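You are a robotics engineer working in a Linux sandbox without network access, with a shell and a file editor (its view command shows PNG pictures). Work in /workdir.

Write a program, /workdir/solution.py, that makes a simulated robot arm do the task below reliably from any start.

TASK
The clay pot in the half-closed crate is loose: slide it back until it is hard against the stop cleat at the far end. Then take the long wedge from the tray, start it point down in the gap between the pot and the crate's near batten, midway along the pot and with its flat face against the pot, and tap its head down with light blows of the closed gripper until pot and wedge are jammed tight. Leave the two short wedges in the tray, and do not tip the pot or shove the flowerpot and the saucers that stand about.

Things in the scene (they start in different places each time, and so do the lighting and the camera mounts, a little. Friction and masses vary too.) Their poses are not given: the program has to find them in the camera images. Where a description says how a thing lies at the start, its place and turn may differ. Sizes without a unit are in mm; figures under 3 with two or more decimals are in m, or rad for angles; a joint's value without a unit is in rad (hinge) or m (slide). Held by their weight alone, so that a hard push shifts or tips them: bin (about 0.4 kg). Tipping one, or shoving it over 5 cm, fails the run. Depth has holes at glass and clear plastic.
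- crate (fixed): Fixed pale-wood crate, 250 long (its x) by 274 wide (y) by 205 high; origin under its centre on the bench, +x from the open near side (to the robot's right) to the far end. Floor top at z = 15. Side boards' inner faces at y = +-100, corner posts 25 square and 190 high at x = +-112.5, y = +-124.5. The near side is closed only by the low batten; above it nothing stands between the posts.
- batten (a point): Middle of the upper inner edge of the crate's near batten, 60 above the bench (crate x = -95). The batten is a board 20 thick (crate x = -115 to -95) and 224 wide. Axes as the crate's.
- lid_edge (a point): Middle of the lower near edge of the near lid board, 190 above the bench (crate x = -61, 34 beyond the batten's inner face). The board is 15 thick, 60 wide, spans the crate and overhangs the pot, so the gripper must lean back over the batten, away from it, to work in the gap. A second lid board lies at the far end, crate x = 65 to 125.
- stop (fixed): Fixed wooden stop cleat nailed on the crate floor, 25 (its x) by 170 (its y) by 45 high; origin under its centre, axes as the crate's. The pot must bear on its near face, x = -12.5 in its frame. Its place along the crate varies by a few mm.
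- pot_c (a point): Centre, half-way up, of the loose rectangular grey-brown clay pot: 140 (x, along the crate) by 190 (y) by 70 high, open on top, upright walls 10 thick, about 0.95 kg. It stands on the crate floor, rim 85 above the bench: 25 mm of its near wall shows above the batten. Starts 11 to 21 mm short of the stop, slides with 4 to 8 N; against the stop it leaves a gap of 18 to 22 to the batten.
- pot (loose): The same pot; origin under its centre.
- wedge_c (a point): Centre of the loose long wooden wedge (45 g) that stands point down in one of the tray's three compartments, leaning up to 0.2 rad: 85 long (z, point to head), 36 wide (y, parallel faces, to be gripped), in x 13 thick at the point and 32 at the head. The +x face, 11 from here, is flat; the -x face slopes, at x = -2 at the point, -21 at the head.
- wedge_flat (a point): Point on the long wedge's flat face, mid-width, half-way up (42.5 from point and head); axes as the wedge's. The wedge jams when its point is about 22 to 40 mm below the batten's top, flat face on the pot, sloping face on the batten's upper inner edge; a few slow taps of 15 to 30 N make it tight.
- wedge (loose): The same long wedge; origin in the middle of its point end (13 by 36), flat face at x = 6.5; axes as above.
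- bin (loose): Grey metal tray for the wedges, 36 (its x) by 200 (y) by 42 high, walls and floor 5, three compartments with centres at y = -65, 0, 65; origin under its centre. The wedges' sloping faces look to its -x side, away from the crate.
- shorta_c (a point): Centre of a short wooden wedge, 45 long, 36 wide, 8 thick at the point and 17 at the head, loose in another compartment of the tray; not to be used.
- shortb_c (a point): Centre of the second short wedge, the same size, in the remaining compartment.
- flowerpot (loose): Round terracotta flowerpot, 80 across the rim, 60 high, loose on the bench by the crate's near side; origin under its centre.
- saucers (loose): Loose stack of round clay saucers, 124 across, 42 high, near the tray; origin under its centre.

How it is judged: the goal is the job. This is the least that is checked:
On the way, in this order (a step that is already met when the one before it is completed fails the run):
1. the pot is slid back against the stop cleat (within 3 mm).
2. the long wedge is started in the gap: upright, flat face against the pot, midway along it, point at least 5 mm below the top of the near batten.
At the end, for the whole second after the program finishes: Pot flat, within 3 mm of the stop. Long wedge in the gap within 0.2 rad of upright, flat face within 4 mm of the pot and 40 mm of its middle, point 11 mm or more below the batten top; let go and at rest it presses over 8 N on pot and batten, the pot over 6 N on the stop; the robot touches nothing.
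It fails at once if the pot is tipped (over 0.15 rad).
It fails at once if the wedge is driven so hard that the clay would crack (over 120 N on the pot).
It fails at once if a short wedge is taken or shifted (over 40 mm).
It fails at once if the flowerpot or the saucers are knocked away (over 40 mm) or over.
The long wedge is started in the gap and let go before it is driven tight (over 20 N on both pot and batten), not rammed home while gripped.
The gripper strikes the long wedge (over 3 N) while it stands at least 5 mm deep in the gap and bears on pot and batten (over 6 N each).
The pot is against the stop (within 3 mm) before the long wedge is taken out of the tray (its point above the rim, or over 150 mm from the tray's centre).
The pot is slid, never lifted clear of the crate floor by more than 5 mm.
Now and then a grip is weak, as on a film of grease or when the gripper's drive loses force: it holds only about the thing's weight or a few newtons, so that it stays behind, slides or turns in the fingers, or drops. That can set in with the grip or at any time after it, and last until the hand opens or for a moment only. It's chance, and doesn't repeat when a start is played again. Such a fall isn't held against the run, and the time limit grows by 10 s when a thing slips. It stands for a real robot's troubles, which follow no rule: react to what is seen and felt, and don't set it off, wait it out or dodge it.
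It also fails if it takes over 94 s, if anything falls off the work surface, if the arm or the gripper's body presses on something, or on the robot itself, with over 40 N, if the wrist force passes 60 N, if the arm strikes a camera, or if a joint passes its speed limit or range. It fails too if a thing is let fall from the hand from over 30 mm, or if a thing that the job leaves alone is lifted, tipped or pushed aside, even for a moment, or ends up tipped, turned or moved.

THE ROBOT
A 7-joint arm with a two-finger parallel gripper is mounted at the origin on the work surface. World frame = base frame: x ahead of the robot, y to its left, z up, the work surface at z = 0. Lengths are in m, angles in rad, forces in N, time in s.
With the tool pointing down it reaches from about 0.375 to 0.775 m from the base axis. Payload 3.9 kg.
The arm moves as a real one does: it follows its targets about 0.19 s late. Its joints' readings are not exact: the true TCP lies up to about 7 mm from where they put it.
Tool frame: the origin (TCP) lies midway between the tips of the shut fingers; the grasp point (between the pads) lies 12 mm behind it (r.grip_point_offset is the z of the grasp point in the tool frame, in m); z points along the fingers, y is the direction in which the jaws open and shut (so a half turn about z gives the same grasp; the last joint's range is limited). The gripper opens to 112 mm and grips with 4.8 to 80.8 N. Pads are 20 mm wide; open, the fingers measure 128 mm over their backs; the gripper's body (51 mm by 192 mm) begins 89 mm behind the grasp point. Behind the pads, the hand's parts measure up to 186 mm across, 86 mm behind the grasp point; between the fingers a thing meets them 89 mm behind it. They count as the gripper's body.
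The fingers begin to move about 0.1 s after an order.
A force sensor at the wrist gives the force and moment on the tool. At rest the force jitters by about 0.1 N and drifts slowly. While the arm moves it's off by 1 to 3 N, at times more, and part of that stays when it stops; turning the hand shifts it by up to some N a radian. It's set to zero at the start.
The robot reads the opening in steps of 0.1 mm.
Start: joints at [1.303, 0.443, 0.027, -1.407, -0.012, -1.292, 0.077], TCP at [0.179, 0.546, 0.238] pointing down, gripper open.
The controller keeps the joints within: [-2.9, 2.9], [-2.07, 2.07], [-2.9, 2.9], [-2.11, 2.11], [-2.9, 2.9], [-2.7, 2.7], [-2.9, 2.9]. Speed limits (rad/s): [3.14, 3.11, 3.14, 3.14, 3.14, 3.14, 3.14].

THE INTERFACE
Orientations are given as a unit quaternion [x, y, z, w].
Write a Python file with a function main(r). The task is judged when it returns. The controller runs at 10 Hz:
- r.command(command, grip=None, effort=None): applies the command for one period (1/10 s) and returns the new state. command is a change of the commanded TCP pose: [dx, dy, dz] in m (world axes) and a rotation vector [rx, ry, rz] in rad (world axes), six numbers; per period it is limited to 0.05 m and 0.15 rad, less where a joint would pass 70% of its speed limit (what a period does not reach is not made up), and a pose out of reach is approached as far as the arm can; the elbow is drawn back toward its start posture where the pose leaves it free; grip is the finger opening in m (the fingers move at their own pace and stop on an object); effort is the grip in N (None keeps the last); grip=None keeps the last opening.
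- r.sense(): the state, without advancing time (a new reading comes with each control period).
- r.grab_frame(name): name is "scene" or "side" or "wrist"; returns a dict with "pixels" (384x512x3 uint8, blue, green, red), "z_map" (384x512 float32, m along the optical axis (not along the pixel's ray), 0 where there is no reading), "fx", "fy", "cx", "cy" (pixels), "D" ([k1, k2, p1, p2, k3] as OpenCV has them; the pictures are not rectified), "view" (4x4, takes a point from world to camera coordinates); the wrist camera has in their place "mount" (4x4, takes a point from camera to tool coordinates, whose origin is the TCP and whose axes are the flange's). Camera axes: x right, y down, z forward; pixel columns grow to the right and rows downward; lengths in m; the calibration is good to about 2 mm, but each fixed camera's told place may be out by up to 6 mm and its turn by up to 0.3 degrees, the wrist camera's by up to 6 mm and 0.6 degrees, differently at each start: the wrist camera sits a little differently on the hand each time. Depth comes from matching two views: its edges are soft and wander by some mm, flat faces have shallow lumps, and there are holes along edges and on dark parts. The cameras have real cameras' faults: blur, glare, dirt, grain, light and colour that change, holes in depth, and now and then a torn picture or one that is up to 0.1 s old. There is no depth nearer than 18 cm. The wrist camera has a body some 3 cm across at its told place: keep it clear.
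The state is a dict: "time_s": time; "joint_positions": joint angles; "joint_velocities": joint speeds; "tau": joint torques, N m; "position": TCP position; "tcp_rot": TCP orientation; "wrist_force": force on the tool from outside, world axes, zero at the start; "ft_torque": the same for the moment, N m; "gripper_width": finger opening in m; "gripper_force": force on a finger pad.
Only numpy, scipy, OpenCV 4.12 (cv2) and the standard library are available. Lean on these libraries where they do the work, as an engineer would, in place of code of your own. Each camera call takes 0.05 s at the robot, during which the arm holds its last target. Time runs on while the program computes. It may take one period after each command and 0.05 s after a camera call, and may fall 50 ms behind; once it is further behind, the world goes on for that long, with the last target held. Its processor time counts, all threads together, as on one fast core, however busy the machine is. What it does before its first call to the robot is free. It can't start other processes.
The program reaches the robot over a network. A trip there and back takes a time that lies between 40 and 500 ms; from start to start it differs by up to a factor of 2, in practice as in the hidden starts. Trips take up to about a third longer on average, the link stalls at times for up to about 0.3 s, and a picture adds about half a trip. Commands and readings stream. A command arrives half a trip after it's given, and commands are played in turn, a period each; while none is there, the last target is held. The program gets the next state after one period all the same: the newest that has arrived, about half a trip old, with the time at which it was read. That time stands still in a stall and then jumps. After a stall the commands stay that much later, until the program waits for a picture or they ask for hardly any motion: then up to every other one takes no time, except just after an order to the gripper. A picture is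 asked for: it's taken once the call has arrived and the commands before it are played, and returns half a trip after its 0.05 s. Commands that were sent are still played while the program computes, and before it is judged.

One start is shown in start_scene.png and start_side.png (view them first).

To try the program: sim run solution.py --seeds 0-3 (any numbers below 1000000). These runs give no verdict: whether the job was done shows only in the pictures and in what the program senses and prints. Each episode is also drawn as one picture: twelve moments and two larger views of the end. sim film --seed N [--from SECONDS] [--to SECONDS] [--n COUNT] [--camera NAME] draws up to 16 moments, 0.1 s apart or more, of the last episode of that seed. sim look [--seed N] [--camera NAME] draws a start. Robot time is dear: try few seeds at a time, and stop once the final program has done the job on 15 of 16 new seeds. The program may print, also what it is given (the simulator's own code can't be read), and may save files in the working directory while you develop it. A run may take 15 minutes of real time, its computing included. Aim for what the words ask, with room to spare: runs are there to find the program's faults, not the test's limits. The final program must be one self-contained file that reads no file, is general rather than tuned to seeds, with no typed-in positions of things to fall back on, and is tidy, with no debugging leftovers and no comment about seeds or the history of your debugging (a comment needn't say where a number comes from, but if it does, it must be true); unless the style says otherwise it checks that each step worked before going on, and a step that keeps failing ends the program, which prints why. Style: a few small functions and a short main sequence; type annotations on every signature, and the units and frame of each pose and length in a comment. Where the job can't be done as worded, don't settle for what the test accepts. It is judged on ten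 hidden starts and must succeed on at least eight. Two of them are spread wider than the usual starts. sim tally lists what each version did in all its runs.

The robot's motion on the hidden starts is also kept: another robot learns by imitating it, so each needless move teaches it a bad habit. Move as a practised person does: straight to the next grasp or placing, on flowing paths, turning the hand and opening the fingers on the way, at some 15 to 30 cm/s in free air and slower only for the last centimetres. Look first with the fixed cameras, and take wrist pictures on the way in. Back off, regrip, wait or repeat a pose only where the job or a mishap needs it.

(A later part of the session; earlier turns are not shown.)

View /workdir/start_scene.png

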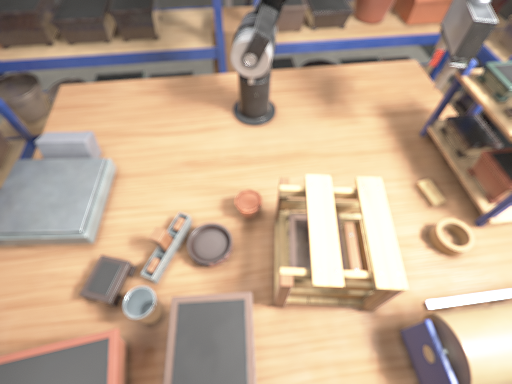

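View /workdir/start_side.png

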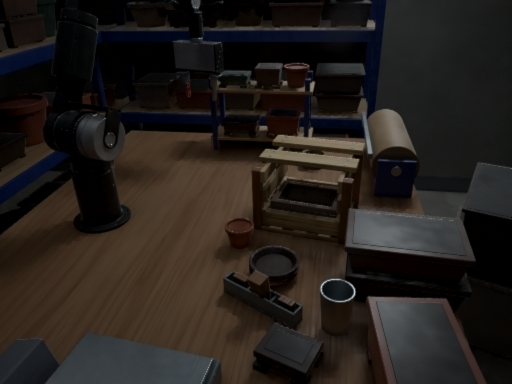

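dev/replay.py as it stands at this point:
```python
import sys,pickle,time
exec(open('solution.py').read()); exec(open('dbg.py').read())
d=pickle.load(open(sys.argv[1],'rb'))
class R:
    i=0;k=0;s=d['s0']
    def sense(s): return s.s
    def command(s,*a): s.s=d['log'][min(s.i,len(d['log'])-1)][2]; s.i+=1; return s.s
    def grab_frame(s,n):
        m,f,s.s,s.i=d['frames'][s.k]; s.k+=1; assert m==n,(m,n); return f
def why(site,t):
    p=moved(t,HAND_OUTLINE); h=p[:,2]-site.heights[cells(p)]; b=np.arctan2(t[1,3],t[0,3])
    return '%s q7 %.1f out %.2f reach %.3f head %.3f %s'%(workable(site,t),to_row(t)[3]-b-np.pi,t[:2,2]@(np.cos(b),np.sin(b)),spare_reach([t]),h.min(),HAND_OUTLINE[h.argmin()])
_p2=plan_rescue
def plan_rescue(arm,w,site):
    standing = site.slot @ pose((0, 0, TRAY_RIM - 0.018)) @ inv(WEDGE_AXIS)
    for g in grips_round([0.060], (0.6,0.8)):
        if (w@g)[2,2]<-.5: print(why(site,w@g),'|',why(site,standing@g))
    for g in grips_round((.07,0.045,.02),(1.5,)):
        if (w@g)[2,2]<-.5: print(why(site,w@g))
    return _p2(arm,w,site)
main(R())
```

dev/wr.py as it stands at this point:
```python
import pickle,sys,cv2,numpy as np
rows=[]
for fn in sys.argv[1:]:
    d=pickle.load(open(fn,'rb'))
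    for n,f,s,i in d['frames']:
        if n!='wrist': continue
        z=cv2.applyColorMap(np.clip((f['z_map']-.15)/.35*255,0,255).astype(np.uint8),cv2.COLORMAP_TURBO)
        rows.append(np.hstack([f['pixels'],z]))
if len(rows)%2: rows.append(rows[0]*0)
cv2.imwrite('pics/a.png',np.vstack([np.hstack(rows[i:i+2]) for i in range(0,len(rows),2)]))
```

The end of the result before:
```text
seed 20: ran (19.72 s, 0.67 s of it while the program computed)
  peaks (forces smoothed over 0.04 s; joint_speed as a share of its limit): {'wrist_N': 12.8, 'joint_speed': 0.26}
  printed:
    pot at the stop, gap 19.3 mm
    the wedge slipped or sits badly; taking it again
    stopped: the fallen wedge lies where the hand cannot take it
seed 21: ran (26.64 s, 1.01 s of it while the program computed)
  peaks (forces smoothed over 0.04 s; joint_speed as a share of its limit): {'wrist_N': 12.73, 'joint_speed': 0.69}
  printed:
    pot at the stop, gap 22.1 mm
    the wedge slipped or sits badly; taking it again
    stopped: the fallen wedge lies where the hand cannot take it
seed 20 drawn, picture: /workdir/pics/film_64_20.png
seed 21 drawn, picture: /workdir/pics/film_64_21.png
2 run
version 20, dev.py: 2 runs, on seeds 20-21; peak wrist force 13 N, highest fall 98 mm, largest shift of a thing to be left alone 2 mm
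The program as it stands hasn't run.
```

```bash
cd /workdir; mkdir -p data; (cat solution.py; echo DROP=15; cat dev/inj.py dev/rec.py) > dev.py; sim run dev.py --seeds 20,21 | grep -v 'tap of' | grep -e seed -e stopp -e done -e data; cp dev/dbg.py .; cat > rp.py <<'E'
import sys,pickle
exec(open('solution.py').read()); exec(open('dbg.py').read())
d=pickle.load(open(sys.argv[1],'rb')); Fr=d['frames']
def tcp(s):
    T=pose(s['position']); T[:3,:3]=Rotation.from_quat(s['tcp_rot']).as_matrix(); return T
class F:
    def grab_frame(s,n): return next(f for m,f,_,_ in Fr if m==n)
site=survey(F()); sh=mount_error(moved(Fr[2][1]['mount'],camera_cloud(Fr[2][1])))
n,f,s,i=Fr[-1]
class A:
    target=tcp(s); state=s; tcp=lambda: tcp(s); look=lambda: moved(tcp(s)@pose(sh)@f['mount'],camera_cloud(f))
w,site=look_at_fallen(A,site)
try: plan_rescue(A,w,site)
except StepFailed as e: print(e)
def why(t):
    p=moved(t,HAND_OUTLINE); h=p[:,2]-site.heights[cells(p)]; b=np.arctan2(t[1,3],t[0,3])
    return '%s q7 %.1f out %.2f reach %.3f head %.3f %s'%(workable(site,t),to_row(t)[3]-b-np.pi,t[:2,2]@(np.cos(b),np.sin(b)),spare_reach([t]),h.min(),HAND_OUTLINE[h.argmin()])
standing = site.slot @ pose((0, 0, TRAY_RIM - 0.018)) @ inv(WEDGE_AXIS)
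for g in grips_round([0.060], (.6,1.)):
    if (w@g)[2,2]<-.5: print(why(w@g),'|',why(standing@g))
for g in grips_round((.07,0.045,.02),(1.5,1.8)):
    if (w@g)[2,2]<-.5: print(why(w@g))
im=cv2.applyColorMap(np.clip(site.heights*2500,0,255).astype(np.uint8),cv2.COLORMAP_TURBO); im[cells(moved(w,WEDGE_OUTLINE))]=255
i,j=[int(c[0]) for c in cells(w[None,:3,3])]
cv2.imwrite(sys.argv[1]+'.png',np.hstack([f['pixels'],cv2.resize(im[i-48:i+48,j-48:j+48],None,fx=4,fy=4,interpolation=0)]))
E
for f in data/*.pkl; do echo $f; python3 rp.py $f; done; python3 -c "
import cv2,glob,numpy as np
cv2.imwrite('pics/a.png',np.vstack([cv2.imread(f) for f in sorted(glob.glob('data/*.png'))]))"
```

View /workdir/pics/a.png

```text
seed 20: ran (20.15 s, 0.89 s of it while the program computed)
    stopped: the fallen wedge lies where the hand cannot take it
    data/rb5c3f8cc.pkl
seed 21: ran (26.67 s, 1.03 s of it while the program computed)
    stopped: the fallen wedge lies where the hand cannot take it
    data/r0072eb74.pkl
seed 20 drawn, picture: /workdir/pics/film_66_20.png
seed 21 drawn, picture: /workdir/pics/film_66_21.png
data/r0072eb74.pkl
  mount [-0.0021 -0.0003  0.0016]
  hyp 953 595 [ 0.226 -0.029  0.036] [-0.  0.  1.] [ 0.77 -0.64  0.  ]
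  hyp 953 594 [ 0.219 -0.047  0.018] [-0.64 -0.77 -0.  ] [ 0.77 -0.64  0.  ]
  hyp 953 592 [ 0.225 -0.028  0.023] [-0.17  0.14 -0.98] [ 0.75 -0.63 -0.22]
  hyp 953 595 [ 0.226 -0.036  0.018] [0.46 0.89 0.  ] [ 0.89 -0.46  0.  ]
the fallen wedge lies where the hand cannot take it
False q7 2.8 out -0.78 reach 0.139 head -0.007 [-0.026  0.048 -0.1  ] | False q7 -3.0 out 0.56 reach -0.067 head 0.029 [ 0.01  -0.032  0.   ]
False q7 -0.3 out -0.78 reach 0.139 head -0.007 [ 0.026 -0.048 -0.1  ] | False q7 0.1 out 0.56 reach -0.067 head 0.029 [-0.01   0.032  0.   ]
False q7 2.8 out -0.51 reach 0.038 head -0.075 [ 0.026  0.08  -0.1  ] | False q7 -3.0 out 0.84 reach -0.175 head 0.026 [ 0.01  -0.032  0.   ]
False q7 -0.3 out -0.51 reach 0.038 head -0.075 [-0.026 -0.08  -0.1  ] | False q7 0.1 out 0.84 reach -0.175 head 0.026 [-0.01   0.032  0.   ]
False q7 2.8 out -0.07 reach -0.101 head -0.075 [-0.026  0.08  -0.1  ]
False q7 -0.3 out -0.07 reach -0.101 head -0.075 [ 0.026 -0.08  -0.1  ]
False q7 2.8 out 0.22 reach -0.197 head -0.070 [-0.026  0.096 -0.1  ]
False q7 -0.3 out 0.22 reach -0.197 head -0.070 [ 0.026 -0.096 -0.1  ]
False q7 2.8 out -0.06 reach -0.124 head -0.076 [-0.026  0.08  -0.1  ]
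False q7 -0.3 out -0.06 reach -0.124 head -0.076 [ 0.026 -0.08  -0.1  ]
False q7 2.8 out 0.22 reach -0.218 head 0.015 [ 0.01  -0.032  0.   ]
False q7 -0.3 out 0.22 reach -0.218 head 0.015 [-0.01   0.032  0.   ]
False q7 2.8 out -0.06 reach -0.147 head -0.003 [-0.026  0.08  -0.1  ]
False q7 -0.4 out -0.06 reach -0.147 head -0.003 [ 0.026 -0.08  -0.1  ]
False q7 2.8 out 0.21 reach -0.238 head 0.015 [ 0.01  -0.032  0.   ]
False q7 -0.4 out 0.21 reach -0.238 head 0.015 [-0.01   0.032  0.   ]
data/rb5c3f8cc.pkl
  mount [0.     0.0002 0.0018]
  hyp 1070 721 [ 0.446 -0.197  0.023] [ 0.21 -0.08 -0.97] [-0.92  0.33 -0.22]
  hyp 1070 734 [ 0.436 -0.213  0.018] [-0.34 -0.94  0.  ] [-0.94  0.34 -0.01]
  hyp 1070 717 [ 0.442 -0.196  0.036] [-0.    0.01  1.  ] [-0.94  0.34 -0.01]
  hyp 1070 732 [ 0.443 -0.202  0.018] [ 0.53  0.85 -0.  ] [-0.85  0.53 -0.01]
the fallen wedge lies where the hand cannot take it
False q7 -0.0 out 0.83 reach -0.282 head -0.052 [-0.01  -0.032  0.   ] | False q7 3.0 out 0.56 reach 0.015 head 0.037 [0.01  0.032 0.   ]
False q7 3.1 out 0.83 reach -0.282 head -0.052 [0.01  0.032 0.   ] | False q7 -0.1 out 0.56 reach 0.015 head 0.037 [-0.01  -0.032  0.   ]
False q7 -0.0 out 0.55 reach -0.194 head -0.038 [ 0.01  -0.032  0.   ] | False q7 3.0 out 0.84 reach -0.091 head 0.035 [0.01  0.032 0.   ]
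False q7 3.1 out 0.55 reach -0.194 head -0.038 [-0.01   0.032  0.   ] | False q7 -0.1 out 0.84 reach -0.091 head 0.035 [-0.01  -0.032  0.   ]
False q7 -0.0 out 0.08 reach -0.032 head -0.043 [ 0.01  -0.032  0.   ]
False q7 3.1 out 0.08 reach -0.032 head -0.043 [-0.01   0.032  0.   ]
False q7 -0.0 out -0.22 reach 0.069 head -0.046 [ 0.01  -0.032  0.   ]
False q7 3.1 out -0.22 reach 0.069 head -0.046 [-0.01   0.032  0.   ]
False q7 -0.0 out 0.08 reach -0.008 head -0.045 [-0.01  -0.032  0.   ]
False q7 3.1 out 0.08 reach -0.008 head -0.045 [0.01  0.032 0.   ]
False q7 -0.0 out -0.22 reach 0.094 head -0.045 [ 0.01  -0.032  0.   ]
False q7 3.1 out -0.22 reach 0.094 head -0.045 [-0.01   0.032  0.   ]
False q7 -0.0 out 0.08 reach 0.017 head -0.045 [-0.01  -0.032  0.   ]
False q7 3.1 out 0.08 reach 0.017 head -0.045 [0.01  0.032 0.   ]
False q7 -0.0 out -0.22 reach 0.118 head -0.042 [-0.01  -0.032  0.   ]
False q7 3.1 out -0.22 reach 0.118 head -0.042 [0.01  0.032 0.   ]
Traceback (most recent call last):
  File "/workdir/rp.py", line 25, in <module>
    cv2.imwrite(sys.argv[1]+'.png',np.hstack([f['pixels'],cv2.resize(im[i-48:i+48,j-48:j+48],None,fx=4,fy=4,interpolation=0)]))
                                                          ~~~~~~~~~~^^^^^^^^^^^^^^^^^^^^^^^^^^^^^^^^^^^^^^^^^^^^^^^^^^^^^^^^
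cv2.error: OpenCV(4.12.0) /io/opencv/modules/imgproc/src/resize.cpp:4208: error: (-215:Assertion failed) !ssize.empty() in function 'resize'
```

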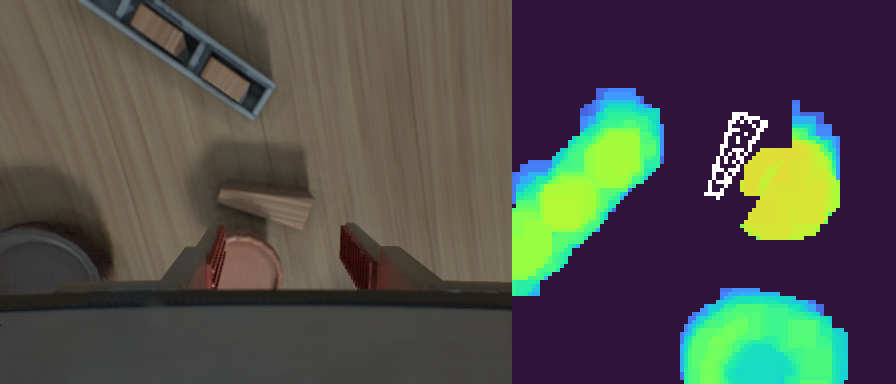

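```bash
cd /workdir; sim run solution.py --seeds 200-207 | grep -v -e drawn -e printed | sed 's/peaks (forces.*limit)//' | paste -sd' ' | sed 's/seed /\nseed /g; s/  */ /g; s/, head at [-0-9.]* mm//g'; sim tally | tail -1
```

```text

seed 200: ran (26.88 s, 0.78 s of it while the program computed) : {'wrist_N': 21.63, 'joint_speed': 0.26} pot at the stop, gap 21.1 mm wedge started, point 35.9 mm deep tap of 20 N tap of 23 N done: pot and wedge are jammed, gap 20.7 mm 
seed 201: ran (27.66 s, 1.02 s of it while the program computed) : {'wrist_N': 24.99, 'joint_speed': 0.23} pot at the stop, gap 19.3 mm wedge started, point 35.7 mm deep tap of 23 N tap of 19 N tap of 26 N done: pot and wedge are jammed, gap 20.5 mm 
seed 202: ran (25.92 s, 0.98 s of it while the program computed) : {'wrist_N': 22.99, 'joint_speed': 0.23} pot at the stop, gap 20.8 mm wedge started, point 38.3 mm deep tap of 19 N tap of 23 N done: pot and wedge are jammed, gap 21.6 mm 
seed 203: ran (27.6 s, 0.89 s of it while the program computed) : {'wrist_N': 32.33, 'joint_speed': 0.25} pot at the stop, gap 19.8 mm wedge started, point 31.0 mm deep tap of 24 N tap of 18 N tap of 30 N tap of 24 N done: pot and wedge are jammed, gap 19.4 mm 
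seed 204: ran (25.66 s, 0.81 s of it while the program computed) : {'wrist_N': 20.95, 'joint_speed': 0.22} pot at the stop, gap 18.7 mm wedge started, point 28.9 mm deep tap of 11 N tap of 16 N tap of 21 N done: pot and wedge are jammed, gap 19.2 mm 
seed 205: ran (27.52 s, 0.82 s of it while the program computed) : {'wrist_N': 26.4, 'joint_speed': 0.25} pot at the stop, gap 21.6 mm wedge started, point 38.1 mm deep tap of 12 N tap of 19 N tap of 26 N tap of 27 N done: pot and wedge are jammed, gap 20.5 mm 
seed 206: ran (25.37 s, 0.8 s of it while the program computed) : {'wrist_N': 29.12, 'joint_speed': 0.19} pot at the stop, gap 22.1 mm wedge started, point 39.5 mm deep tap of 22 N tap of 19 N tap of 27 N done: pot and wedge are jammed, gap 21.5 mm 
seed 207: ran (26.27 s, 0.81 s of it while the program computed) : {'wrist_N': 29.67, 'joint_speed': 0.18} pot at the stop, gap 20.2 mm wedge started, point 34.7 mm deep tap of 19 N tap of 19 N tap of 28 N tap of 27 N done: pot and wedge are jammed, gap 20.5 mm 8 run
version 22, solution.py as it stands: 8 runs, on seeds 200-207; peak wrist force 32 N, highest fall 6 mm, largest shift of a thing to be left alone 1 mm
```

```bash
cd /workdir && ls && sim run solution.py --seeds 208-215 2>&1 | tail -80; sim tally | tail -3
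```

```text
data
dbg.py
dev
dev.py
pics
rp.py
solution.py
start_scene.png
start_side.png
    wedge started, point 39.8 mm deep
    tap of 13 N, head at -1.1 mm
    tap of 19 N, head at -1.5 mm
    tap of 24 N, head at -1.9 mm
    done: pot and wedge are jammed, gap 21.7 mm
seed 209: ran (29.62 s, 0.79 s of it while the program computed)
  peaks (forces smoothed over 0.04 s; joint_speed as a share of its limit): {'wrist_N': 29.79, 'joint_speed': 0.22}
  printed:
    pot at the stop, gap 20.4 mm
    wedge started, point 30.8 mm deep
    tap of 15 N, head at -1.1 mm
    tap of 20 N, head at -1.6 mm
    tap of 25 N, head at -2.0 mm
    tap of 28 N, head at -2.1 mm
    done: pot and wedge are jammed, gap 19.4 mm
seed 210: ran (26.13 s, 0.93 s of it while the program computed)
  peaks (forces smoothed over 0.04 s; joint_speed as a share of its limit): {'wrist_N': 24.44, 'joint_speed': 0.29}
  printed:
    pot at the stop, gap 19.1 mm
    wedge started, point 26.6 mm deep
    tap of 18 N, head at -1.0 mm
    tap of 21 N, head at -1.3 mm
    tap of 24 N, head at -1.5 mm
    done: pot and wedge are jammed, gap 19.2 mm
seed 211: ran (25.6 s, 0.84 s of it while the program computed)
  peaks (forces smoothed over 0.04 s; joint_speed as a share of its limit): {'wrist_N': 26.63, 'joint_speed': 0.25}
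  printed:
    pot at the stop, gap 19.0 mm
    wedge started, point 28.7 mm deep
    tap of 15 N, head at -0.9 mm
    tap of 16 N, head at -1.1 mm
    tap of 23 N, head at -1.5 mm
    tap of 26 N, head at -1.8 mm
    done: pot and wedge are jammed, gap 19.2 mm
seed 212: ran (29.74 s, 0.93 s of it while the program computed)
  peaks (forces smoothed over 0.04 s; joint_speed as a share of its limit): {'wrist_N': 23.49, 'joint_speed': 0.23}
  printed:
    pot at the stop, gap 17.6 mm
    wedge started, point 26.0 mm deep
    tap of 12 N, head at -1.1 mm
    tap of 17 N, head at -1.6 mm
    tap of 22 N, head at -2.0 mm
    done: pot and wedge are jammed, gap 18.5 mm
seed 213: ran (28.38 s, 0.72 s of it while the program computed)
  peaks (forces smoothed over 0.04 s; joint_speed as a share of its limit): {'wrist_N': 25.19, 'joint_speed': 0.23}
  printed:
    pot at the stop, gap 21.5 mm
    wedge started, point 36.8 mm deep
    tap of 14 N, head at -1.1 mm
    tap of 19 N, head at -1.6 mm
    tap of 25 N, head at -2.1 mm
    tap of 26 N, head at -2.2 mm
    done: pot and wedge are jammed, gap 20.9 mm
seed 214: ran (24.38 s, 0.8 s of it while the program computed)
  peaks (forces smoothed over 0.04 s; joint_speed as a share of its limit): {'wrist_N': 26.54, 'joint_speed': 0.25}
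  printed:
    pot at the stop, gap 18.5 mm
    wedge started, point 30.7 mm deep
    tap of 19 N, head at -0.4 mm
    tap of 19 N, head at -0.7 mm
    tap of 26 N, head at -1.0 mm
    done: pot and wedge are jammed, gap 19.7 mm
seed 215: ran (25.65 s, 0.88 s of it while the program computed)
  peaks (forces smoothed over 0.04 s; joint_speed as a share of its limit): {'wrist_N': 24.54, 'joint_speed': 0.23}
  printed:
    pot at the stop, gap 18.4 mm
    wedge started, point 32.4 mm deep
    tap of 16 N, head at -0.4 mm
    tap of 20 N, head at -0.6 mm
    tap of 23 N, head at -0.9 mm
    done: pot and wedge are jammed, gap 20.0 mm
seed 208 drawn, picture: /workdir/pics/film_82_208.png
seed 209 drawn, picture: /workdir/pics/film_82_209.png
seed 210 drawn, picture: /workdir/pics/film_82_210.png
seed 211 drawn, picture: /workdir/pics/film_82_211.png
seed 212 drawn, picture: /workdir/pics/film_82_212.png
seed 213 drawn, picture: /workdir/pics/film_82_213.png
seed 214 drawn, picture: /workdir/pics/film_82_214.png
seed 215 drawn, picture: /workdir/pics/film_82_215.png
8 run
version 20, dev.py: 2 runs, on seeds 20-21; peak wrist force 13 N, highest fall 98 mm, largest shift of a thing to be left alone 2 mm
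version 21, dev.py: 2 runs, on seeds 20-21; peak wrist force 13 N, highest fall 128 mm, largest shift of a thing to be left alone 2 mm
version 22, solution.py as it stands: 16 runs, on seeds 200-215; peak wrist force 32 N, highest fall 6 mm, largest shift of a thing to be left alone 1 mm
```

```bash
cd /workdir && python3 -c "
import cv2,glob,numpy as np
ims=[]
for s in range(200,216):
    f=sorted(glob.glob(f'pics/film_*_{s}.png'))[-1]
    im=cv2.imread(f)[675:]
    im=cv2.resize(im,None,fx=800/im.shape[1],fy=800/im.shape[1],interpolation=cv2.INTER_AREA)
    cv2.putText(im,str(s),(5,40),0,0.8,(0,255,255),2); ims.append(im)
for k in range(2):
    a=ims[8*k:8*k+8]
    cv2.imwrite(f'/tmp/m{k}.png',np.vstack([np.hstack(a[i:i+2]) for i in range(0,8,2)]))
"
mkdir -p dev/last && mv dev.py dbg.py rp.py data dev/last/; rm -rf __pycache__; ls; grep -n "open(\|imwrite\|seed\|np.save\|np.load" solution.py; sim tally | tail -1
```

View /tmp/m0.png

View /tmp/m1.png

```text
dev
pics
solution.py
start_scene.png
start_side.png
version 22, solution.py as it stands: 16 runs, on seeds 200-215; peak wrist force 32 N, highest fall 6 mm, largest shift of a thing to be left alone 1 mm
```

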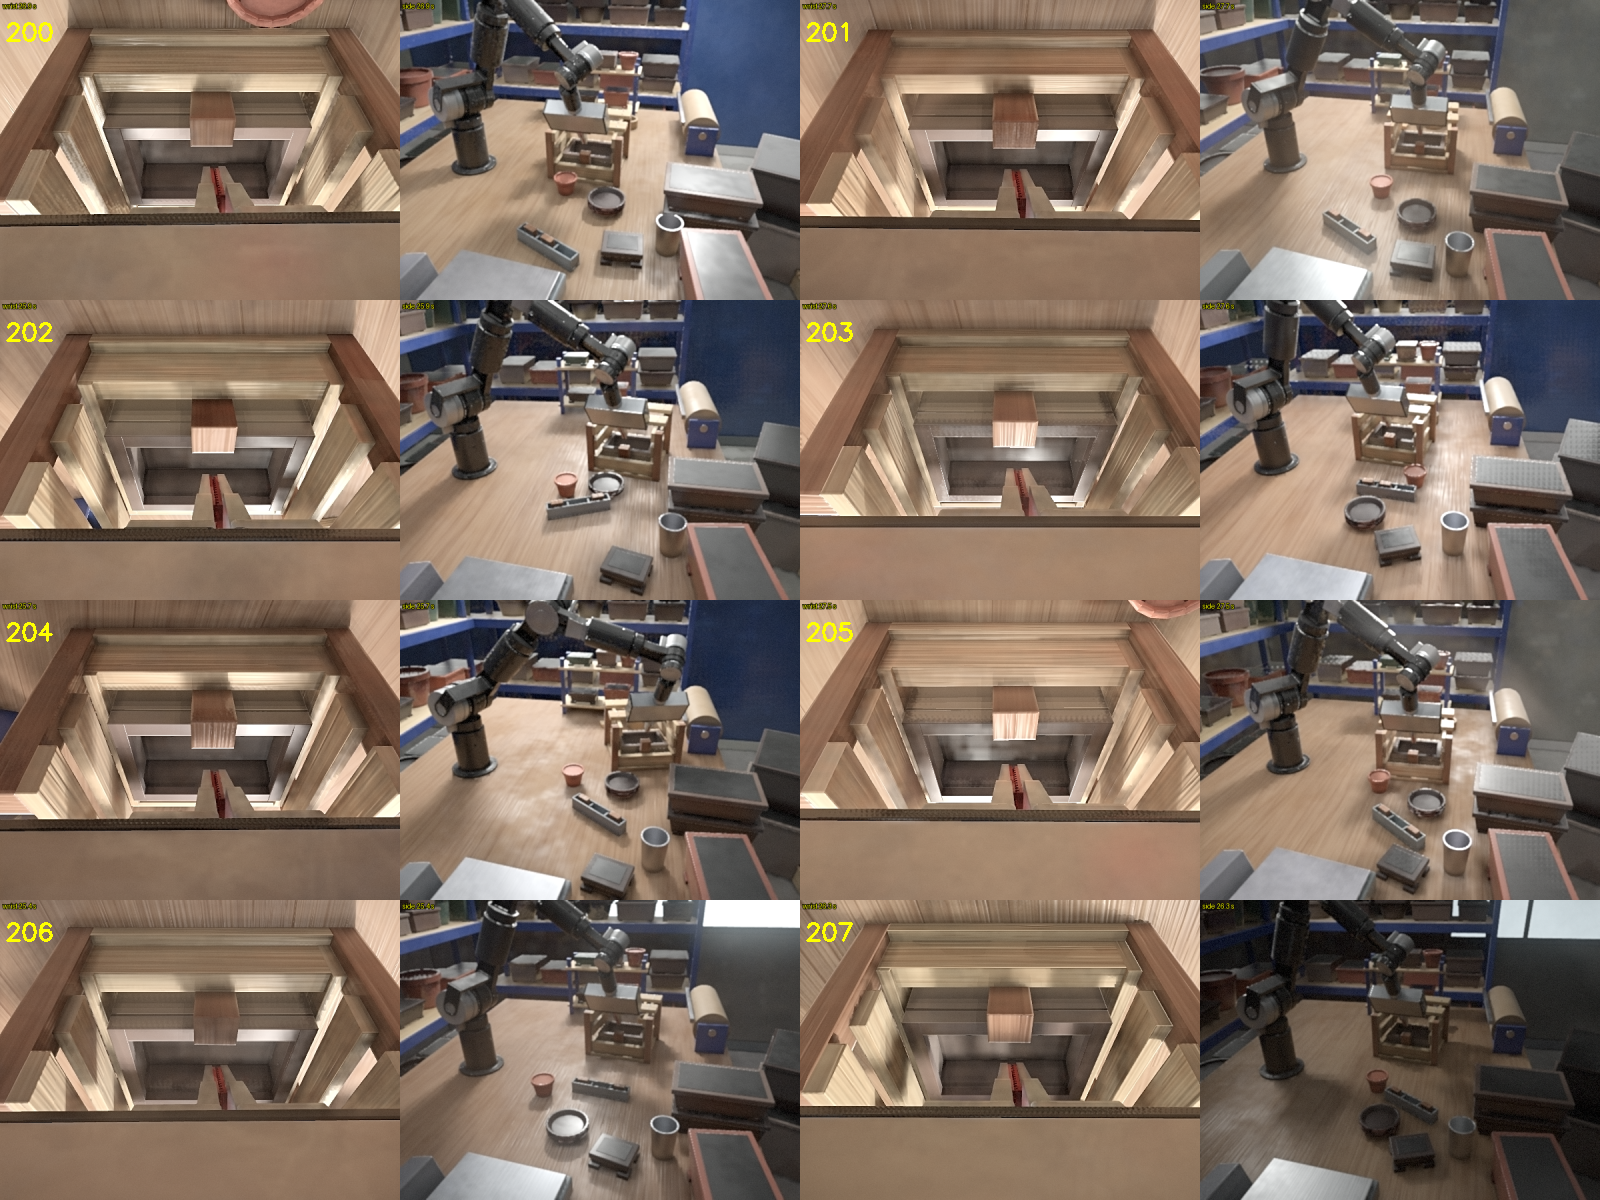

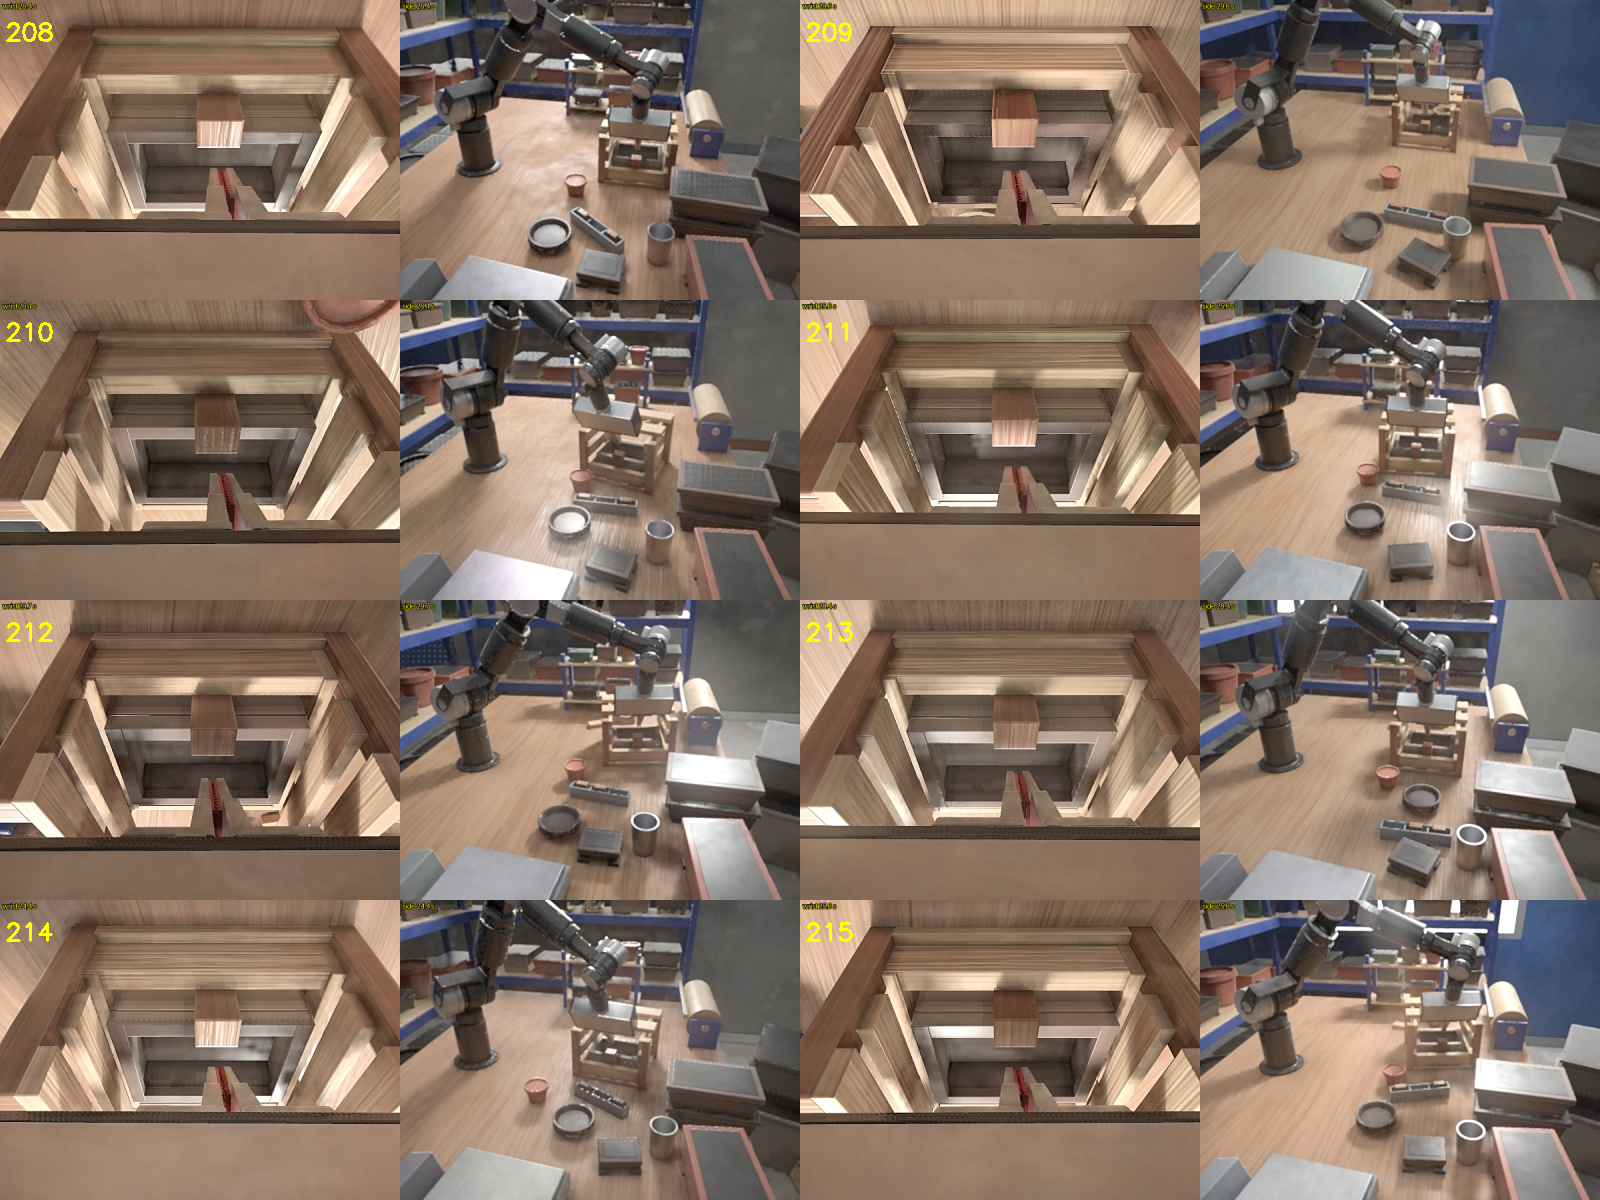

